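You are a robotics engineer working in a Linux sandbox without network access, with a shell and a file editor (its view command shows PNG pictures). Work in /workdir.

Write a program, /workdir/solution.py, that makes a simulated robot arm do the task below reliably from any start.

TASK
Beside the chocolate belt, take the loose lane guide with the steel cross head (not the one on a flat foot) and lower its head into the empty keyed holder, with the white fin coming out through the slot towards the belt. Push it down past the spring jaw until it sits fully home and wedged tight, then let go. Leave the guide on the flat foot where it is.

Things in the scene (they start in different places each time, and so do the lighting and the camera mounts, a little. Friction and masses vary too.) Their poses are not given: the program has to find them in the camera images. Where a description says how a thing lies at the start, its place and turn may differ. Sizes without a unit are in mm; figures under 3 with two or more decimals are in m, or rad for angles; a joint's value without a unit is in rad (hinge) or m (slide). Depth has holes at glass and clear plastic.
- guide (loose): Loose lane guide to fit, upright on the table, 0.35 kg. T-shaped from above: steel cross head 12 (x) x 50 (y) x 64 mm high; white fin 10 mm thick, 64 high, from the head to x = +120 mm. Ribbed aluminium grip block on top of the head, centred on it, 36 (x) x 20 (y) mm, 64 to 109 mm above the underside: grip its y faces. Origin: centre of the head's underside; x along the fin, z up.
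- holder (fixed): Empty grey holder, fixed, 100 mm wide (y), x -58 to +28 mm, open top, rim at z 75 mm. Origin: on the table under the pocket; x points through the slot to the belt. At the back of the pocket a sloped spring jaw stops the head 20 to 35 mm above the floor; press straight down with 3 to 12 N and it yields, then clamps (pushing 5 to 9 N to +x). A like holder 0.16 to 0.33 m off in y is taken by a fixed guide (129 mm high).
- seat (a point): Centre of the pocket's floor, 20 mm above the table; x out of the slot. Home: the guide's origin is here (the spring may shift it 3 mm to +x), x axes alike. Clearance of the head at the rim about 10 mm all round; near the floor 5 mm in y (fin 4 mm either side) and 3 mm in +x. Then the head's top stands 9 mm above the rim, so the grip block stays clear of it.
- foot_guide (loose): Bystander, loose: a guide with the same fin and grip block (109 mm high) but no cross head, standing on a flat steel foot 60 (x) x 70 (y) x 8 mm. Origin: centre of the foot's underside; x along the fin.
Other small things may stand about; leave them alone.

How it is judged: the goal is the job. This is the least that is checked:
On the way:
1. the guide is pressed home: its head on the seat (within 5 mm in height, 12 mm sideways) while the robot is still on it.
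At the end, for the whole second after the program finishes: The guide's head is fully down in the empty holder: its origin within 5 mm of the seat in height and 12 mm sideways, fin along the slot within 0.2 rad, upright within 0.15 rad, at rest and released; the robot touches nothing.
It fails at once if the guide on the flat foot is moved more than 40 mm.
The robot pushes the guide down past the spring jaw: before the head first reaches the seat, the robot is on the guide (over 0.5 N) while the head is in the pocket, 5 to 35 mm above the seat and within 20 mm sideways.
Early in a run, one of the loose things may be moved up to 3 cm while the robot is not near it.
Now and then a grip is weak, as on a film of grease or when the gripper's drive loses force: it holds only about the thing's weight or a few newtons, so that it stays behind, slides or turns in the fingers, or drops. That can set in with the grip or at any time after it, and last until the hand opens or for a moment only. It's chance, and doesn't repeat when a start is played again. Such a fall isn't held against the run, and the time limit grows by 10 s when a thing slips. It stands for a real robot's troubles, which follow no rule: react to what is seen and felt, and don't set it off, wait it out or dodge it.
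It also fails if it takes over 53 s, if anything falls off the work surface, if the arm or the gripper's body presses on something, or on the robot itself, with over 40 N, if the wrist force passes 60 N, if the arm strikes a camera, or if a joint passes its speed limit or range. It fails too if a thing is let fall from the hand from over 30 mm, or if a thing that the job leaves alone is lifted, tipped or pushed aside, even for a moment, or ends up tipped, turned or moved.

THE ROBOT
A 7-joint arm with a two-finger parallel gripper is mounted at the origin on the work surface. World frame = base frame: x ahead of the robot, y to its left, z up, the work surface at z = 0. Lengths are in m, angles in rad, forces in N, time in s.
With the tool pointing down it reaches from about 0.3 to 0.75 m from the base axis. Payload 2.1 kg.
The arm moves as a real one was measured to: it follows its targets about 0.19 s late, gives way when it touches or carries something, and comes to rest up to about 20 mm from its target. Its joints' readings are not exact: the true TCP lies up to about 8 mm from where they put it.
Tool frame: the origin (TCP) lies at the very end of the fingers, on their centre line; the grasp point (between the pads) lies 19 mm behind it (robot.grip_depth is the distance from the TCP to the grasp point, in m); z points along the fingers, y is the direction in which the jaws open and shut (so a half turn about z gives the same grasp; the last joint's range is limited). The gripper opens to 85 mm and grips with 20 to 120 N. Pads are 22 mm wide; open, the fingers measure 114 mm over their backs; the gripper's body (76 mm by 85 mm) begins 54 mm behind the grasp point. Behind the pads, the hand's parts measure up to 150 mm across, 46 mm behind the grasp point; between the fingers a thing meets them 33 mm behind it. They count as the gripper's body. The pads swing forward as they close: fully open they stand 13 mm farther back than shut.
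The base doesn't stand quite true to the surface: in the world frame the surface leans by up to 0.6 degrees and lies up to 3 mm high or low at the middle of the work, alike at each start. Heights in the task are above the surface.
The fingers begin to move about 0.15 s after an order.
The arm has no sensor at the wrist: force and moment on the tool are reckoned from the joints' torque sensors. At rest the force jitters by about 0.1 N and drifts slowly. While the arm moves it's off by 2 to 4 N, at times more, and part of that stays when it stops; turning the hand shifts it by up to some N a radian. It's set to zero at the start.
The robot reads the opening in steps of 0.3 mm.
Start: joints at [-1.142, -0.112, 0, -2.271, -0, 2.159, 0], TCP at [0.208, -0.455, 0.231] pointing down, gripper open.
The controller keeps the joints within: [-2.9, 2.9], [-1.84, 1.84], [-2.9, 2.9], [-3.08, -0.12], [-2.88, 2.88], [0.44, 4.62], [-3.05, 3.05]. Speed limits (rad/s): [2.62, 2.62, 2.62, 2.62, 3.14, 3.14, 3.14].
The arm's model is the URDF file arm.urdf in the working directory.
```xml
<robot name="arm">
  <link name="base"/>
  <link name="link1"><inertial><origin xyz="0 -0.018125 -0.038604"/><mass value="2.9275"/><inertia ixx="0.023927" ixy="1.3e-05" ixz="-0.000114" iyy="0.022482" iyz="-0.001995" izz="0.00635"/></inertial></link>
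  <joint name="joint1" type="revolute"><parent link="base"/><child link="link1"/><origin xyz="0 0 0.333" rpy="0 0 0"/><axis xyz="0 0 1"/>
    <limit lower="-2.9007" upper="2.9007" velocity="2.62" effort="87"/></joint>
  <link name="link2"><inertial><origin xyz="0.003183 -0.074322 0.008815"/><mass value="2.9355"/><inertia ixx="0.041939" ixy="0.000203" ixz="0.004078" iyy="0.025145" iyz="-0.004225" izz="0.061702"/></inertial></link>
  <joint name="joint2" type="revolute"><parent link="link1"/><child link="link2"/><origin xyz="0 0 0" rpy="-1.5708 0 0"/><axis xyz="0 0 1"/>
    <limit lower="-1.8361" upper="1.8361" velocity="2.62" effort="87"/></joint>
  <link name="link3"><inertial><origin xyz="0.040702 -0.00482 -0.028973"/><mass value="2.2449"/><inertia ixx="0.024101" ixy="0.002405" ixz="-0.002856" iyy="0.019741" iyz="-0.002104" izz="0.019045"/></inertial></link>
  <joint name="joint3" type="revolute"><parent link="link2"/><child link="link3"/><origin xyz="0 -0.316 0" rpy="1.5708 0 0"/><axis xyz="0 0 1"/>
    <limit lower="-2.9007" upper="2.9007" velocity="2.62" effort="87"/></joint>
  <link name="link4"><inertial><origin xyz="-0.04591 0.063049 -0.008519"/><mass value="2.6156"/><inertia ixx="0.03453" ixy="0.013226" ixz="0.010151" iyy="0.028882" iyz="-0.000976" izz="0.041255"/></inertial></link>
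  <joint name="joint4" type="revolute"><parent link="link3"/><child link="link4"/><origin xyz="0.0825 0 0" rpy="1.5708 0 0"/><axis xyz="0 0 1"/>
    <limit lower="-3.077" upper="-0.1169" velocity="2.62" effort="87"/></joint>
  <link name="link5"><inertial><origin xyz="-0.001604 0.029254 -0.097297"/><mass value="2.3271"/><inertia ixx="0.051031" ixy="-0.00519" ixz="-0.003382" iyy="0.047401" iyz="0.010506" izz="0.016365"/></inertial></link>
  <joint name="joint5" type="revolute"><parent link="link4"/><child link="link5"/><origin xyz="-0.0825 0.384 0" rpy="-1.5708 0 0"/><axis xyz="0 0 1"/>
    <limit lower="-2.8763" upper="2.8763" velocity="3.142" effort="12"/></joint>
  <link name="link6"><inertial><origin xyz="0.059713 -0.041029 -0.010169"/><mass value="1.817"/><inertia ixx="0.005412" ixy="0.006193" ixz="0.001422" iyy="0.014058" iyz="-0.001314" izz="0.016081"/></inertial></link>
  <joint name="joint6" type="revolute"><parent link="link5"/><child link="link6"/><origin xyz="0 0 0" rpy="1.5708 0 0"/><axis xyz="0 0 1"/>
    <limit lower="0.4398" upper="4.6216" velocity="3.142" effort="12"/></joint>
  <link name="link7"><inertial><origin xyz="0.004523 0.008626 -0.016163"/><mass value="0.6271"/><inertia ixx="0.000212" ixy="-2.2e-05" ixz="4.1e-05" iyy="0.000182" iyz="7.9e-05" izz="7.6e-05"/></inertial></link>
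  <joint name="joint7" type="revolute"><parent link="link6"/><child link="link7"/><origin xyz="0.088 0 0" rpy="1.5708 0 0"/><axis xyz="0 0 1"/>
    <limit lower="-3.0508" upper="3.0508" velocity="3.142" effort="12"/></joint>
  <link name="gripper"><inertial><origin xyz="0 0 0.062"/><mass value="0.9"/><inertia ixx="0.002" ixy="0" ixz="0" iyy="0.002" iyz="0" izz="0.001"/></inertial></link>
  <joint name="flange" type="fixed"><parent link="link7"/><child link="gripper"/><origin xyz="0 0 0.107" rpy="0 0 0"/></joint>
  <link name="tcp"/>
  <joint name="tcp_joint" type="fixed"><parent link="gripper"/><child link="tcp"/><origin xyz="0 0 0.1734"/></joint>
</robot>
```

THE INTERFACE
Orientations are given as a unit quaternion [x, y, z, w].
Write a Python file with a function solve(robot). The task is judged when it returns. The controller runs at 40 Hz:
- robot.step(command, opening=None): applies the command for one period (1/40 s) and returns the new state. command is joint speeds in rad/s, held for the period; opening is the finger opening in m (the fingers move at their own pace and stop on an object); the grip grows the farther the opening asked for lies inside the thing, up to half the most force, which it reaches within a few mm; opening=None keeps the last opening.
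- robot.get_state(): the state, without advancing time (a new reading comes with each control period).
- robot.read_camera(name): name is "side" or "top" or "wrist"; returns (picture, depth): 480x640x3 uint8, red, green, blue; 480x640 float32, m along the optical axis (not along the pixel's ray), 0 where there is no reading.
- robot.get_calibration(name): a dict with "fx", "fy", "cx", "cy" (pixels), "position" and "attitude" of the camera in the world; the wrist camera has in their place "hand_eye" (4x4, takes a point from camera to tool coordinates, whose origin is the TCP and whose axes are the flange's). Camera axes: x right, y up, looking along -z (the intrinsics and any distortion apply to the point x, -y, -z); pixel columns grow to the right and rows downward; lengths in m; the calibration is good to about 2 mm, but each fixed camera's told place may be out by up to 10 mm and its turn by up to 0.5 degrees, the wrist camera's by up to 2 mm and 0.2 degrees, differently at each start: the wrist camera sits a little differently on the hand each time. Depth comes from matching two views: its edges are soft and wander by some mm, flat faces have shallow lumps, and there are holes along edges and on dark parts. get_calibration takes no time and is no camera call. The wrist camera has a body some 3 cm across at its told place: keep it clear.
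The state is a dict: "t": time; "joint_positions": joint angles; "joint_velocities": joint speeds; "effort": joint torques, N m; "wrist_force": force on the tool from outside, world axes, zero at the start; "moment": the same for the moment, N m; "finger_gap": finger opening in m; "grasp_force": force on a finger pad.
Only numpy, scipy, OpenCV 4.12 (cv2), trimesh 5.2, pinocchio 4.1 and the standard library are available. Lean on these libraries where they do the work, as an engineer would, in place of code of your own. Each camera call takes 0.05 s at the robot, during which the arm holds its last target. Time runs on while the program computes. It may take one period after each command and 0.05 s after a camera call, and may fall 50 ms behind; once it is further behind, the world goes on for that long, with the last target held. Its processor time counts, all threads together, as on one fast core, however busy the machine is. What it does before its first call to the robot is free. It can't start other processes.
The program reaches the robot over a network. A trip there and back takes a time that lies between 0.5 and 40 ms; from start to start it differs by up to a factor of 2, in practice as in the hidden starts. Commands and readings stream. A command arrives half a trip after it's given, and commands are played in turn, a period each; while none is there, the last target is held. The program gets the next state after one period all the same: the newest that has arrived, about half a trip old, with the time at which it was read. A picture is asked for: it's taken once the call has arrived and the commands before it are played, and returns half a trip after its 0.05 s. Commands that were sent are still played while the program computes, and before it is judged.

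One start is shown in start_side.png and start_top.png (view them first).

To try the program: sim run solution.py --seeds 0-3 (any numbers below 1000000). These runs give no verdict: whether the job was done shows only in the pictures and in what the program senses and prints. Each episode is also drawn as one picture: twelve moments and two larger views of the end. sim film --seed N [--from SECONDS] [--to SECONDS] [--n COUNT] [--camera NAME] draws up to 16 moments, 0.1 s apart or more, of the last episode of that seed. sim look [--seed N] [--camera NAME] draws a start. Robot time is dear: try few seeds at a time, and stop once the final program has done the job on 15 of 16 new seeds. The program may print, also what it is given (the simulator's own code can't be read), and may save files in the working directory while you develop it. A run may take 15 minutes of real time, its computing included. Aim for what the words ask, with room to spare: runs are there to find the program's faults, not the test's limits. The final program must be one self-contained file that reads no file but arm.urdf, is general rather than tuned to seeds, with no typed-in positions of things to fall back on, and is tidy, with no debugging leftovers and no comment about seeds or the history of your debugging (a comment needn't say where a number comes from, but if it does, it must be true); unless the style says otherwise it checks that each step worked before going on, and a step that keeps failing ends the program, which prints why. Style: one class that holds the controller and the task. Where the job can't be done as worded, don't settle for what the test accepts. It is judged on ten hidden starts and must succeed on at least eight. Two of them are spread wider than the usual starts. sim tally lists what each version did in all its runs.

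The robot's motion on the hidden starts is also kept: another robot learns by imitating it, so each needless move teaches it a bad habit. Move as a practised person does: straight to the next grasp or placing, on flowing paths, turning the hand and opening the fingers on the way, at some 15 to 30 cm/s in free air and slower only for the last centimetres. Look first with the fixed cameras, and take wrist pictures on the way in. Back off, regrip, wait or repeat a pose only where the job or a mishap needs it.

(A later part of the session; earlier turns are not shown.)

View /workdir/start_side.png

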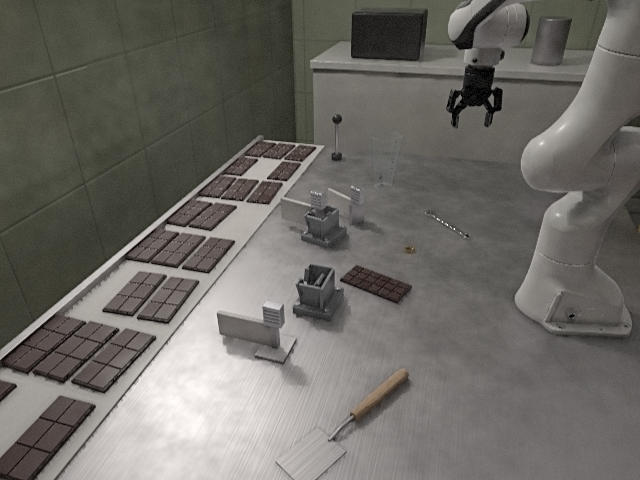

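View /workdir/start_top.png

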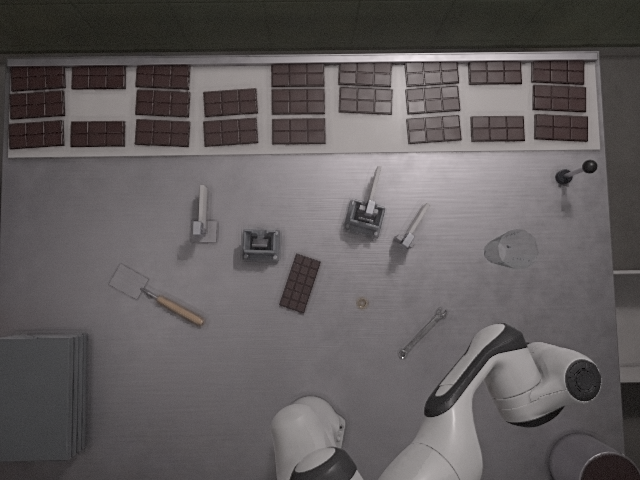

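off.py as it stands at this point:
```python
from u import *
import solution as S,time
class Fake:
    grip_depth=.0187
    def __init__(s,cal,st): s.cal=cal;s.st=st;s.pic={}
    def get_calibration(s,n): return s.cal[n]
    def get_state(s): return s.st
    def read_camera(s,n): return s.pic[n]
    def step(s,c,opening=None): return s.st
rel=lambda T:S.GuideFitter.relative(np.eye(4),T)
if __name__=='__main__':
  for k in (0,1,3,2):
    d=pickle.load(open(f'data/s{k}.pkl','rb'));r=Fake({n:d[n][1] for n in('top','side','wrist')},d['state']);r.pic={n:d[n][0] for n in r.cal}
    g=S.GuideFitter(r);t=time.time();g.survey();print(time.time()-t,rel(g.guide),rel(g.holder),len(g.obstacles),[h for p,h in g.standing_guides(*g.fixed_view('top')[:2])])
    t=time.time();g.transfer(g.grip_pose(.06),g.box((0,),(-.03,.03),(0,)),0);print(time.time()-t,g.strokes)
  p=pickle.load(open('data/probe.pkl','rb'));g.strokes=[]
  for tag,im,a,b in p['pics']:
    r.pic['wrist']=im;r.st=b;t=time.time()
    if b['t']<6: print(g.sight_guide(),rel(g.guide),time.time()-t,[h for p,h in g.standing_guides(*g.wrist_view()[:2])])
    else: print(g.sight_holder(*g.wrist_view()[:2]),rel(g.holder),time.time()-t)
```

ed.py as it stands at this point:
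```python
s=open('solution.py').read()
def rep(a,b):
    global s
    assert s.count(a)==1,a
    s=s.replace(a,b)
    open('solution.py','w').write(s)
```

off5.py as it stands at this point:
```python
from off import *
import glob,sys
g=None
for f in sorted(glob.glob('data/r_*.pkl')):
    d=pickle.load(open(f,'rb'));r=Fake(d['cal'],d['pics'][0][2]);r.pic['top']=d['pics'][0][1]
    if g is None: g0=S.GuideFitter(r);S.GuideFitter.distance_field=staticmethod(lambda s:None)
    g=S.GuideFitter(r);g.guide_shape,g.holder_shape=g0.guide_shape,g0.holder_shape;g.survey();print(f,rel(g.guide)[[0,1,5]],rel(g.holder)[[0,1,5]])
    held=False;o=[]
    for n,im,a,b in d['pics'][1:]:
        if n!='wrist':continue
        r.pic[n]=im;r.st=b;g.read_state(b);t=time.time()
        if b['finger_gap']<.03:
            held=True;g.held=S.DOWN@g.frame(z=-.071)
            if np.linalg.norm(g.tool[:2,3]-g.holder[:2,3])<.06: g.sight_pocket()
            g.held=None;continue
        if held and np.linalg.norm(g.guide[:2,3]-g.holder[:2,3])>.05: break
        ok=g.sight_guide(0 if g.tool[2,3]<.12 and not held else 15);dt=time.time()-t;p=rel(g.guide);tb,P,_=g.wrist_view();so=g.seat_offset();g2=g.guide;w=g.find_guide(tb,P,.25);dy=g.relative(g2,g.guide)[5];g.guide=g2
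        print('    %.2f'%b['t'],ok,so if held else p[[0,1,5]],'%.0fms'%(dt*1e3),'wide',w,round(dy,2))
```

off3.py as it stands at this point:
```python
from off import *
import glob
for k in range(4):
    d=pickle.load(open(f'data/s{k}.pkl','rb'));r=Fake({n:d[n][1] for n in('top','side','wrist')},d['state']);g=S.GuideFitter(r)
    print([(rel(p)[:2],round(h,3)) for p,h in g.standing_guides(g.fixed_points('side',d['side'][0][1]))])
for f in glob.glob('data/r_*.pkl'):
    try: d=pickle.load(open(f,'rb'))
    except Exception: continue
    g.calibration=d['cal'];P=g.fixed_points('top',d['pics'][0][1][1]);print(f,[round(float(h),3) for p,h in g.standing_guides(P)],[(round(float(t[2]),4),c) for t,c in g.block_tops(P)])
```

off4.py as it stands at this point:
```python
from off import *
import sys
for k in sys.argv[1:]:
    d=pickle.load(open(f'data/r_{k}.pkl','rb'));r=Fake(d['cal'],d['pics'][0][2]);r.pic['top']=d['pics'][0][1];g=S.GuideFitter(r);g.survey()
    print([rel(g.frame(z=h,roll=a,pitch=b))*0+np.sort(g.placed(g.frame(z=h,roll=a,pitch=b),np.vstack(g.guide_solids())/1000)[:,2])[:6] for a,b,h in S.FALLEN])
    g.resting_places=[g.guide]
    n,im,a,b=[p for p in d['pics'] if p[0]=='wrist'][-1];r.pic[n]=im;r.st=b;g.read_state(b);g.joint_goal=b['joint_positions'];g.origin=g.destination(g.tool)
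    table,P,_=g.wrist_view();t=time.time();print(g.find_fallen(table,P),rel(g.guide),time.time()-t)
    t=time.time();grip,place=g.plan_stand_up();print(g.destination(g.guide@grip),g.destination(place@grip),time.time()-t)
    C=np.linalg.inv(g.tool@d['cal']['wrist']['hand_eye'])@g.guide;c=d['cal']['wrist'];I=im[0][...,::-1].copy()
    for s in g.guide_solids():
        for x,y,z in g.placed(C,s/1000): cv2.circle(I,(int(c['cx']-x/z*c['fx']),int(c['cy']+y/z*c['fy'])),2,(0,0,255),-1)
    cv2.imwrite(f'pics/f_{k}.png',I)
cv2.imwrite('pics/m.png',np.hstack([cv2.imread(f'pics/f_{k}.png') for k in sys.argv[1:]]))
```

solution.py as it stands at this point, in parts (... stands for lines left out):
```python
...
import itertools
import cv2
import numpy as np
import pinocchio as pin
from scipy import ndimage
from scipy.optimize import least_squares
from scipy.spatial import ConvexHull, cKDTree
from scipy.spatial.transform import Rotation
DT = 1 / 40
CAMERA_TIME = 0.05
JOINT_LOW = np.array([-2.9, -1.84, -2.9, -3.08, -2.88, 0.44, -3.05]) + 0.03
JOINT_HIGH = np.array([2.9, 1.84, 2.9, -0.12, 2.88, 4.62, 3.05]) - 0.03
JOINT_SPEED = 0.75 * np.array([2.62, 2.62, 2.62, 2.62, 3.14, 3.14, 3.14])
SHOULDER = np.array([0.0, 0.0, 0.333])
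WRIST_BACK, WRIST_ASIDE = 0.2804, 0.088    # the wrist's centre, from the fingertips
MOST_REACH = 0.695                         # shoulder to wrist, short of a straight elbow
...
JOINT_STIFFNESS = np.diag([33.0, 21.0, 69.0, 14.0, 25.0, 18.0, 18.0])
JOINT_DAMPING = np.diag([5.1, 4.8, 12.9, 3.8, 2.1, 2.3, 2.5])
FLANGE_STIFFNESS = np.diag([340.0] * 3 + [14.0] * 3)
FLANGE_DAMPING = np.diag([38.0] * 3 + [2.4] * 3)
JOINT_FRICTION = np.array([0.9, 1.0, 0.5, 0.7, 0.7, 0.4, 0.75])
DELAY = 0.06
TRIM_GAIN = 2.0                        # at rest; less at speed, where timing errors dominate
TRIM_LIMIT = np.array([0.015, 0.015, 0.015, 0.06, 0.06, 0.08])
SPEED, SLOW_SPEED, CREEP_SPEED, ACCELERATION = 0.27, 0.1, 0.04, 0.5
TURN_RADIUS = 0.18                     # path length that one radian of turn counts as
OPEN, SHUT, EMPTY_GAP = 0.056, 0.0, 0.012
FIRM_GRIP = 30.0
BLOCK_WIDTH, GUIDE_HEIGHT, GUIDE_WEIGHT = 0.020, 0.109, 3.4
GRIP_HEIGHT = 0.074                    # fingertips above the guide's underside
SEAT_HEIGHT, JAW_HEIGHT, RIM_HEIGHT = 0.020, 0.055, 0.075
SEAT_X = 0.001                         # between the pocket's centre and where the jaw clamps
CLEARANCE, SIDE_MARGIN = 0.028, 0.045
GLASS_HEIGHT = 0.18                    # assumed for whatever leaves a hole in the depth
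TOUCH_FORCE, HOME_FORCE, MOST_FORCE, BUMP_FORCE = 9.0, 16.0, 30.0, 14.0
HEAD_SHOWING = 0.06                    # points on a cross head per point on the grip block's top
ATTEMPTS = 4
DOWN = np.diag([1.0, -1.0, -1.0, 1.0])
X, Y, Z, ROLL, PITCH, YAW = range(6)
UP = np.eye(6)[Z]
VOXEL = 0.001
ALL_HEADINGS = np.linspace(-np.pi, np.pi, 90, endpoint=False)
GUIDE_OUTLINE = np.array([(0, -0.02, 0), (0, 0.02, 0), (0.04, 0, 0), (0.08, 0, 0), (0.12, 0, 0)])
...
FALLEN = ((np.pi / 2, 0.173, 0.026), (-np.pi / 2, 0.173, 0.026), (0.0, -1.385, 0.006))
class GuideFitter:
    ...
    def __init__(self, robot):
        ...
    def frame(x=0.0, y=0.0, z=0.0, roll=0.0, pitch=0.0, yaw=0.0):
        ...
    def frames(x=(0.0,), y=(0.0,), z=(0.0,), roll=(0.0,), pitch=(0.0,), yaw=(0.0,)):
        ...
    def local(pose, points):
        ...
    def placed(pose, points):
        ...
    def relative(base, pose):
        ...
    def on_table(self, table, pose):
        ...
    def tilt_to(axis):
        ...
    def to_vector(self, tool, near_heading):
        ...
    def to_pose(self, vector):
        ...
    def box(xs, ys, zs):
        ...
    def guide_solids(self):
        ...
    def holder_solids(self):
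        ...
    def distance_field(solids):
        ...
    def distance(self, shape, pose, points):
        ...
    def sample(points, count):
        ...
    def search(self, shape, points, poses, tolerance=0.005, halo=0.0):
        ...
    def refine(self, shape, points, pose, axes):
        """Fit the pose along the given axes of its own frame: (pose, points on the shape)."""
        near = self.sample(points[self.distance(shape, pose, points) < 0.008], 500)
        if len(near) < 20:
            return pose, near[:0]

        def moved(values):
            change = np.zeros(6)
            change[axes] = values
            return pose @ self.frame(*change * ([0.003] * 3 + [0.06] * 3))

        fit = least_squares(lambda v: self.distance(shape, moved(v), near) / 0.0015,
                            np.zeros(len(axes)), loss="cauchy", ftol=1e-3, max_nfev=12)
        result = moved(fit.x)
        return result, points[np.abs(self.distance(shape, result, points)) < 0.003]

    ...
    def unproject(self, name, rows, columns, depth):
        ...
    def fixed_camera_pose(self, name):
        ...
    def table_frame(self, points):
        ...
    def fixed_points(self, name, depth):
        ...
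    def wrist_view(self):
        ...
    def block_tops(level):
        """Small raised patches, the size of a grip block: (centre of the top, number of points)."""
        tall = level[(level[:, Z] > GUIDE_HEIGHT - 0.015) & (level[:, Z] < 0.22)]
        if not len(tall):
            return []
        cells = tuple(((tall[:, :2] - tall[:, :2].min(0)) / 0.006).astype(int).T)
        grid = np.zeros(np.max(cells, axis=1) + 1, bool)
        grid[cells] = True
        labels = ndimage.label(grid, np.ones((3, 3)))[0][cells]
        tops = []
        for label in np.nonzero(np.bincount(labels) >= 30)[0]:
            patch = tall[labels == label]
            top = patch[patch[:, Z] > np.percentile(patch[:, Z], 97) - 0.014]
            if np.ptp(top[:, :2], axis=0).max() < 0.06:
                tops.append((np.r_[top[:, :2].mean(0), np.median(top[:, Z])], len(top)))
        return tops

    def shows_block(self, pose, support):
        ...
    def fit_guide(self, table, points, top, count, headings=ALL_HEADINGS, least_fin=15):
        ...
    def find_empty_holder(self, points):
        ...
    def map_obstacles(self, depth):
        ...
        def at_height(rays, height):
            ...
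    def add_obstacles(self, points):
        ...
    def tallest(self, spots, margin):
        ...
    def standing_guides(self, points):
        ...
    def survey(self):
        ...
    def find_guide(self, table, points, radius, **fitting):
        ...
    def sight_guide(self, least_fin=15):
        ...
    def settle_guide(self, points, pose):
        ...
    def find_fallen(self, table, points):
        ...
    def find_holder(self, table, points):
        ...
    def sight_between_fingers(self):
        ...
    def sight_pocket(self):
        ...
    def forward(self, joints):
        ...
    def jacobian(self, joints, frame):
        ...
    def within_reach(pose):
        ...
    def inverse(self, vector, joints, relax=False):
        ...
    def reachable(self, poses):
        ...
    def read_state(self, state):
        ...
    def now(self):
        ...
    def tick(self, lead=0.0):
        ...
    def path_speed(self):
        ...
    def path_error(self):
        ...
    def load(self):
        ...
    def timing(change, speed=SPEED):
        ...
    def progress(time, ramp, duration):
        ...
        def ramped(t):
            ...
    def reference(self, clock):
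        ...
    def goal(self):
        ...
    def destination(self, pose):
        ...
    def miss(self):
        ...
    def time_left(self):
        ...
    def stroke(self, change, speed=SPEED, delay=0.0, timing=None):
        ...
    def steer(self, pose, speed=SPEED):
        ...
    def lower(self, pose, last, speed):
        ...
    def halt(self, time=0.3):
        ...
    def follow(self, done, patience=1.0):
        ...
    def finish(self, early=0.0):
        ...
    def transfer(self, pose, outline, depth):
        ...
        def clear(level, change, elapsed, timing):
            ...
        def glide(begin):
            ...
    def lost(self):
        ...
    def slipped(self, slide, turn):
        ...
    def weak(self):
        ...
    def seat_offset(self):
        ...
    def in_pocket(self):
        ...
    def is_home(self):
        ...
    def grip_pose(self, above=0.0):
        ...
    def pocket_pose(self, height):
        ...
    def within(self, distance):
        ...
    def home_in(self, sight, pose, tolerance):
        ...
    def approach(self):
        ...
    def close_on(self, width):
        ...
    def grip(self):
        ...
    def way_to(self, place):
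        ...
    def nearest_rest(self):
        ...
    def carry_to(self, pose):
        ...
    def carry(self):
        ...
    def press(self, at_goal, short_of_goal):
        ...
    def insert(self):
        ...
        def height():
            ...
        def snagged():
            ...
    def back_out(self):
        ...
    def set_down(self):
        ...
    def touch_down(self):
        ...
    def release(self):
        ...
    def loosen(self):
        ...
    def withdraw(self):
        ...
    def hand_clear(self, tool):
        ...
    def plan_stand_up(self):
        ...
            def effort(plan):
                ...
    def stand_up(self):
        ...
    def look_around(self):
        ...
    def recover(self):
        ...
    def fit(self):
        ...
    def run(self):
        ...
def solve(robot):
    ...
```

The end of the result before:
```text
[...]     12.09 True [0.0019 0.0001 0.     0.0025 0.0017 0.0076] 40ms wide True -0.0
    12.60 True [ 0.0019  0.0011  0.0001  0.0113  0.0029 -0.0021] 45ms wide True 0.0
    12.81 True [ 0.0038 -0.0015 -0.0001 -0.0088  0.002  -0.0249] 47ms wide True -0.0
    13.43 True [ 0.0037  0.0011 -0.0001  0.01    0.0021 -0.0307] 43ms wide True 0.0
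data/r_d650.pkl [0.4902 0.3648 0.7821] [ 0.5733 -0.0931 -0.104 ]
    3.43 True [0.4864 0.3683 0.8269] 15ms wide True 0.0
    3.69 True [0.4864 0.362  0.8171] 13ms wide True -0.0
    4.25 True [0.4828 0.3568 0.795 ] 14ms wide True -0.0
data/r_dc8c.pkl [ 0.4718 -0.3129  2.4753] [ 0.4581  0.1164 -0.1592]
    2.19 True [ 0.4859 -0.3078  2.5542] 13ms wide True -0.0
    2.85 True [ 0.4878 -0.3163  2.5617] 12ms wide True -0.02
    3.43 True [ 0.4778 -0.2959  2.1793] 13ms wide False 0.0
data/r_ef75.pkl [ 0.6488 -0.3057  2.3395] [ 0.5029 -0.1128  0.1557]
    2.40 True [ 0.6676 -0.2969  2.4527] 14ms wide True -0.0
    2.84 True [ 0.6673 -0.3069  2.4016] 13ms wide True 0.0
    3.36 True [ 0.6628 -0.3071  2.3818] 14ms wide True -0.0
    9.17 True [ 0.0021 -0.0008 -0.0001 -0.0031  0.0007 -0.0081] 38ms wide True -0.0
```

```bash
cd /workdir; cat > off6.py <<'E'
from off import *
d=pickle.load(open('data/r_dc8c.pkl','rb'));r=Fake(d['cal'],d['pics'][0][2]);r.pic['top']=d['pics'][0][1];g=S.GuideFitter(r);g.survey()
n,im,a,b=d['pics'][3];r.pic[n]=im;r.st=b;g.read_state(b);tb,P,tool=g.wrist_view();L=g.local(tb,P);print(g.block_tops(L),rel(tool))
ls=S.least_squares
def w(*a,**k):
    s=ls(*a,**k);print('   ',s.x,s.nfev,s.status,round(s.cost,1));return s
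S.least_squares=w
g.sight_guide(0);print(rel(g.guide))
Q=g.local(g.guide,P);I=np.full((600,900,3),255,np.uint8)
for x,y,z in Q:
    if abs(x)<.1 and abs(y)<.07: cv2.circle(I,(int(300+x*4000),int(300-y*4000)),1,cv2.applyColorMap(np.uint8([[z*2000]]),cv2.COLORMAP_TURBO)[0,0].tolist())
for s in g.guide_solids(): cv2.rectangle(I,(int(300+s[0,0]*4),int(300-s[0,1]*4)),(int(300+s[-1,0]*4),int(300-s[-1,1]*4)),0)
cv2.imwrite('pics/m.png',np.hstack([I,cv2.resize(im[0][...,::-1],(800,600))]))
d=pickle.load(open('data/r_d3ab.pkl','rb'));r.cal=d['cal'];g.calibration=d['cal'];r.pic['top']=d['pics'][0][1];S.least_squares=ls;g.survey();S.least_squares=w
n,im,a,b=[p for p in d['pics'] if abs(p[3]['t']-11.22)<.02][0];r.pic[n]=im;r.st=b;g.read_state(b);tb,P,tool=g.wrist_view()
for i in range(3): g.find_holder(tb,P);print(rel(g.holder))
E
python3 off6.py
```

View /workdir/pics/m.png

```text
[(array([ 0.4786, -0.2955,  0.1089]), 1181)] [ 0.485  -0.3157  0.1064 -3.1182  0.0173  2.4916]
    [-0.0304  0.2998  0.8271] 4 2 139.6
    [0.0259 0.0013 0.0431] 2 2 139.6
[ 0.4778 -0.2959 -0.0016  0.0084  0.02    2.1777]
    [ 0.2612 -0.0726 -0.5479] 5 2 87.0
[ 0.4799 -0.0169  0.0066 -0.0155 -0.0093  0.203 ]
    [-0.0199 -0.0018 -0.0161] 2 2 86.2
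[ 0.4799 -0.0169  0.0066 -0.0155 -0.0093  0.2021]
    [-0.0056 -0.0034 -0.0218] 2 2 86.2
[ 0.4799 -0.0169  0.0066 -0.0154 -0.0093  0.2008]
```

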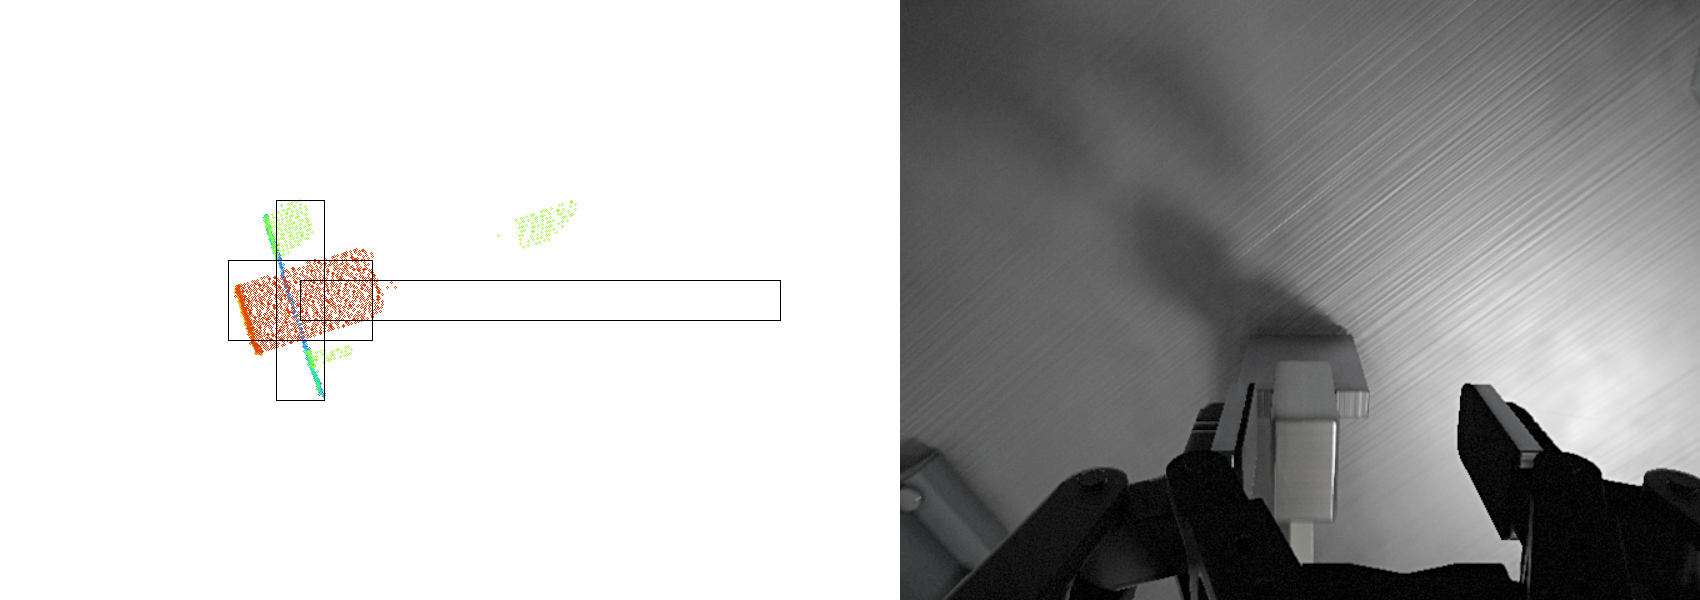

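```bash
cd /workdir; python3 - <<'E'
from ed import rep
rep("np.r_[top[:, :2].mean(0), np.median(top[:, Z])]","np.r_[cv2.minAreaRect(top[:, :2].astype(np.float32))[0], np.median(top[:, Z])]")
rep('''            return pose, near[:0]

        def moved(values):
            change = np.zeros(6)
            change[axes] = values
            return pose @ self.frame(*change * ([0.003] * 3 + [0.06] * 3))
''','''            return pose, near[:0]
        scale, steps = np.array([0.004] * 3 + [0.06] * 3), np.linspace(-1, 1, 5 if len(axes) < 5 else 3)
        nudges = self.frames(*(steps * scale[axis] if axis in axes else (0.0,) for axis in range(6)))
        pose = self.search(shape, near, pose @ nudges, tolerance=0.0025)

        def moved(values):
            change = np.zeros(6)
            change[axes] = values
            return pose @ self.frame(*change * scale)
''')
E
python3 off6.py | grep -v "^   "; OMP_NUM_THREADS=1 python3 off5.py;  python3 off3.py; python3 off4.py 629b c2fe 2>&1| grep -v array
```

```text
[(array([ 0.4749, -0.2928,  0.1089]), 1181)] [ 0.485  -0.3157  0.1064 -3.1182  0.0173  2.4916]
[ 0.476  -0.2918 -0.0017  0.014   0.0165  2.4835]
[ 0.4799 -0.0169  0.0066 -0.0155 -0.0093  0.2033]
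[ 0.4799 -0.0169  0.0066 -0.0155 -0.0093  0.2021]
[ 0.4799 -0.0169  0.0066 -0.0154 -0.0093  0.2008]
data/r_113d.pkl [ 0.5425 -0.2415 -1.4608] [ 0.5637  0.1981 -0.0928]
    1.70 True [ 0.5528 -0.237  -1.4576] 19ms wide True -0.0
    2.00 True [ 0.5479 -0.2408 -1.4486] 19ms wide True -0.0
    2.56 True [ 0.5438 -0.2422 -1.4454] 20ms wide True 0.0
    7.04 True [ 0.0022  0.0025 -0.0002  0.0026 -0.      0.0095] 55ms wide True -0.01
    7.26 True [ 0.002   0.0016 -0.0003 -0.0055  0.0017  0.0043] 55ms wide True -0.0
    7.56 True [ 0.0033  0.0021 -0.0003  0.0017 -0.0014 -0.0016] 53ms wide True 0.0
    8.15 True [ 0.002   0.0015 -0.0003 -0.003   0.0014  0.0019] 56ms wide True 0.0
    11.18 True [ 0.0017  0.0019 -0.0001 -0.0034  0.0026  0.0084] 57ms wide True 0.0
data/r_3c06.pkl [0.5852 0.223  0.7993] [ 0.5993 -0.2693 -0.0641]
    3.12 True [0.5956 0.2217 0.8754] 26ms wide True 0.0
    5.11 True [0.5904 0.2073 0.7505] 25ms wide True 0.0
    7.08 True [0.5918 0.2098 0.8815] 28ms wide True 0.0
    7.29 True [0.5905 0.2109 0.8469] 26ms wide True -0.0
    7.49 True [0.5907 0.2109 0.8198] 25ms wide True -0.0
    8.10 True [0.5901 0.2108 0.8249] 25ms wide True 0.0
    8.22 True [0.5903 0.211  0.826 ] 24ms wide True 0.0
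    8.86 True [0.5902 0.2119 0.8258] 25ms wide True -0.0
    15.39 True [ 0.0023  0.0017  0.0002  0.0046  0.0036 -0.013 ] 52ms wide True 0.0
data/r_57b6.pkl [ 0.461  -0.3451 -0.0273] [ 0.6375  0.2265 -0.2163]
    1.24 True [ 0.4792 -0.3424  0.0484] 17ms wide True 0.0
    1.60 True [ 0.4758 -0.3548 -0.0024] 17ms wide True 0.02
    2.16 True [ 0.4687 -0.3536 -0.0179] 21ms wide True 0.0
data/r_629b.pkl [ 0.5384  0.385  -2.8865] [ 0.6063 -0.163  -0.003 ]
    3.57 True [ 0.5706  0.401  -2.8141] 22ms wide True -0.0
    3.98 True [ 0.5783  0.3837 -2.8842] 20ms wide True 0.0
    4.53 True [ 0.5697  0.381  -2.8835] 19ms wide True 0.0
data/r_647e.pkl [0.4634 0.2352 0.4695] [0.4821 0.1124 0.1216]
    2.94 True [0.487  0.2522 0.5362] 18ms wide True -0.0
    3.33 True [0.492  0.2461 0.5086] 19ms wide True -0.01
    3.88 True [0.4853 0.2432 0.5123] 22ms wide True 0.01
    6.79 True [ 0.004  -0.003  -0.0002 -0.0265  0.0014 -0.0044] 55ms wide True -0.02
    6.99 True [ 0.0017 -0.0003 -0.0001 -0.0036  0.0008 -0.0056] 53ms wide True -0.0
    7.58 True [ 0.0023 -0.0011 -0.0003 -0.0032 -0.0006  0.0048] 56ms wide True -0.0
    10.70 True [ 0.0017 -0.     -0.0002 -0.0019  0.0005 -0.0042] 51ms wide True -0.0
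data/r_7eb6.pkl [ 0.5886 -0.3364 -2.3377] [ 0.5949 -0.0484  0.1686]
    1.52 True [ 0.6066 -0.3549 -2.3382] 23ms wide True 0.0
    1.88 True [ 0.5985 -0.3589 -2.2987] 19ms wide True -0.0
    2.42 True [ 0.5933 -0.3558 -2.2899] 20ms wide True -0.0
    7.99 True [ 0.0042 -0.0024 -0.0001 -0.0076  0.0005  0.0344] 54ms wide True -0.0
data/r_b9f5.pkl [ 0.4683 -0.2216 -1.0452] [ 0.6477  0.0188 -0.1325]
    1.52 True [ 0.4834 -0.224  -0.9705] 18ms wide True -0.0
    1.82 True [ 0.482  -0.2312 -0.9724] 22ms wide True 0.0
    2.35 True [ 0.4768 -0.2314 -0.9807] 24ms wide True 0.0
data/r_c228.pkl [ 0.5348 -0.2863 -1.5362] [ 0.6638  0.0917 -0.1487]
    1.57 True [ 0.5448 -0.2901 -1.5444] 19ms wide True -0.0
    1.86 True [ 0.5407 -0.2937 -1.5337] 16ms wide True 0.0
    2.41 True [ 0.5346 -0.2934 -1.5289] 19ms wide True 0.0
    8.52 True [ 0.0013 -0.0033  0.0001  0.002   0.0035 -0.0005] 57ms wide True -0.01
data/r_c2fe.pkl [ 0.572   0.2227 -0.2083] [ 0.538  -0.1985 -0.0859]
    3.06 True [ 0.5811  0.2328 -0.1898] 18ms wide True 0.0
    3.40 True [ 0.5812  0.2239 -0.1994] 21ms wide True -0.0
    3.94 True [ 0.5763  0.221  -0.2089] 20ms wide True 0.0
data/r_c43f.pkl [0.5021 0.2725 1.147 ] [ 0.5783 -0.0641 -0.097 ]
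    3.17 True [0.4913 0.2471 1.2351] 19ms wide True -0.0
    3.38 True [0.4935 0.2364 1.2131] 18ms wide True 0.01
    3.96 True [0.4872 0.2341 1.178 ] 21ms wide True 0.0
    9.76 True [ 0.004   0.001  -0.0001 -0.0015  0.0019  0.0212] 51ms wide True 0.0
data/r_c64f.pkl [ 0.5817 -0.2435 -2.4692] [ 0.4783  0.0342 -0.2078]
    1.63 True [ 0.6043 -0.2412 -2.4873] 17ms wide True 0.0
    2.00 True [ 0.599  -0.2435 -2.4577] 18ms wide True 0.0
    2.54 True [ 0.593  -0.2438 -2.441 ] 20ms wide True 0.0
    7.94 True [ 0.0018 -0.0028 -0.0004 -0.0032  0.0006  0.0063] 53ms wide True -0.01
data/r_c6b7.pkl [ 0.5527  0.4013 -0.7515] [ 0.5055 -0.0608 -0.1145]
    3.66 True [ 0.5527  0.4103 -0.7444] 18ms wide True -0.0
    3.99 True [ 0.5497  0.4043 -0.7511] 18ms wide True 0.0
    4.55 True [ 0.5477  0.4001 -0.7427] 18ms wide True -0.0
    10.86 True [ 0.0021 -0.0016  0.0001 -0.0035  0.0012  0.0063] 52ms wide True -0.0
data/r_c7c0.pkl [ 0.5663  0.4229 -0.4375] [ 0.5046  0.154  -0.1803]
    3.57 True [ 0.5767  0.4145 -0.3999] 19ms wide True -0.0
    3.81 True [ 0.5764  0.4082 -0.3959] 17ms wide True 0.0
    4.36 True [ 0.5708  0.4041 -0.4071] 18ms wide True -0.0
    9.30 True [ 0.0032  0.0002 -0.0001  0.0018  0.0021 -0.0006] 56ms wide True 0.0
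data/r_d3ab.pkl [ 0.4717  0.4865 -1.8897] [ 0.4774 -0.0052  0.1512]
    3.87 True [ 0.5082  0.4821 -1.851 ] 16ms wide True -0.0
    4.25 True [ 0.5095  0.4706 -1.835 ] 17ms wide True -0.0
    4.80 True [ 0.5016  0.4689 -1.8382] 19ms wide True -0.0
    11.22 True [ 0.0016  0.0002 -0.     -0.0072  0.0019  0.0004] 59ms wide True 0.0
    11.92 True [ 0.0018 -0.0005 -0.0001 -0.0132  0.0026  0.0061] 54ms wide True -0.0
    12.09 True [0.002  0.0002 0.     0.002  0.0016 0.0011] 57ms wide True -0.0
    12.60 True [ 0.0019  0.0011  0.0001  0.0113  0.0029 -0.0021] 59ms wide True 0.0
    12.81 True [ 0.0038 -0.0015 -0.0001 -0.0088  0.002  -0.026 ] 61ms wide True -0.0
    13.43 True [ 0.0035  0.0013 -0.0001  0.01    0.0021 -0.0193] 59ms wide True -0.0
data/r_d650.pkl [0.4903 0.3647 0.7848] [ 0.5729 -0.0948 -0.0977]
    3.43 True [0.4864 0.3683 0.8269] 19ms wide True 0.0
    3.69 True [0.4863 0.362  0.817 ] 19ms wide True -0.0
    4.25 True [0.4828 0.3568 0.795 ] 19ms wide True 0.0
data/r_dc8c.pkl [ 0.4719 -0.3129  2.4762] [ 0.4569  0.1128 -0.1328]
    2.19 True [ 0.4851 -0.3073  2.5543] 19ms wide True -0.0
    2.85 True [ 0.4882 -0.3157  2.5372] 18ms wide True -0.0
    3.43 True [ 0.476  -0.2918  2.4835] 18ms wide True 0.0
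data/r_ef75.pkl [ 0.6487 -0.3058  2.3401] [ 0.5028 -0.1125  0.1586]
    2.40 True [ 0.6676 -0.2969  2.4527] 20ms wide True -0.0
    2.84 True [ 0.6673 -0.3069  2.4016] 18ms wide True -0.0
    3.36 True [ 0.6621 -0.3078  2.3786] 19ms wide True 0.0
    9.17 True [ 0.002  -0.0007 -0.0001 -0.0031  0.0007 -0.0053] 51ms wide True -0.0
[(array([ 0.5846, -0.2392]), np.float64(0.565)), (array([0.4883, 0.3276]), np.float64(0.0))]
[(array([ 0.5903, -0.3506]), np.float64(0.5)), (array([0.4381, 0.3007]), np.float64(0.005))]
[(array([0.5588, 0.4206]), np.float64(0.408)), (array([ 0.4267, -0.2663]), np.float64(0.014))]
[(array([0.5457, 0.3952]), np.float64(0.371)), (array([ 0.506 , -0.2933]), np.float64(0.0))]
data/r_647e.pkl [0.347, 0.0] [(0.1068, 69), (0.109, 72), (0.127, 80)]
data/r_c6b7.pkl [0.253, 0.0] [(0.1083, 79), (0.1075, 87), (0.1244, 82)]
data/r_d3ab.pkl [0.391, 0.019] [(0.1072, 69), (0.1058, 104), (0.1267, 74)]
data/r_629b.pkl [0.241, 0.014] [(0.1081, 69), (0.1092, 83), (0.1268, 90)]
data/r_c64f.pkl [0.247, 0.037] [(0.1061, 82), (0.106, 81), (0.1241, 83)]
data/r_c2fe.pkl [0.25, 0.042] [(0.1038, 72), (0.1075, 76), (0.1242, 72)]
data/r_57b6.pkl [0.305, 0.0] [(0.1083, 82), (0.1069, 88), (0.1251, 74)]
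data/r_7eb6.pkl [0.217, 0.049] [(0.1063, 82), (0.1082, 92), (0.1254, 77)]
data/r_c228.pkl [0.429, 0.039] [(0.1052, 77), (0.1074, 77), (0.1258, 61)]
data/r_3c06.pkl [0.384, 0.0] [(0.107, 86), (0.1066, 86), (0.1249, 71)]
data/r_113d.pkl [0.341, 0.023] [(0.1074, 86), (0.1074, 91), (0.1264, 87)]
data/r_ef75.pkl [0.465, 0.0] [(0.106, 82), (0.1278, 76), (0.1059, 71)]
data/r_c43f.pkl [0.337, 0.0] [(0.1031, 83), (0.105, 77), (0.1237, 93)]
data/r_dc8c.pkl [0.432, 0.0] [(0.1041, 83), (0.1058, 74), (0.1268, 66)]
data/r_c7c0.pkl [0.222, 0.028] [(0.1071, 72), (0.107, 72), (0.1262, 82)]
data/r_b9f5.pkl [0.447, 0.0] [(0.1047, 76), (0.1082, 72), (0.126, 77)]
data/r_d650.pkl [0.414, 0.0] [(0.1068, 70), (0.106, 83), (0.126, 91)]
False [ 0.5384  0.385   0.      0.      0.     -2.8865] 0.27103495597839355
[0.5384 0.385  0.08   0.     0.     0.2551] [0.5384 0.385  0.08   0.     0.     0.2551] 0.010974884033203125
False [ 0.572   0.2227  0.      0.      0.     -0.2083] 0.3097572326660156
[ 0.572   0.2227  0.08    0.      0.     -0.2083] [ 0.572   0.2227  0.08    0.      0.     -0.2083] 0.010119438171386719
```

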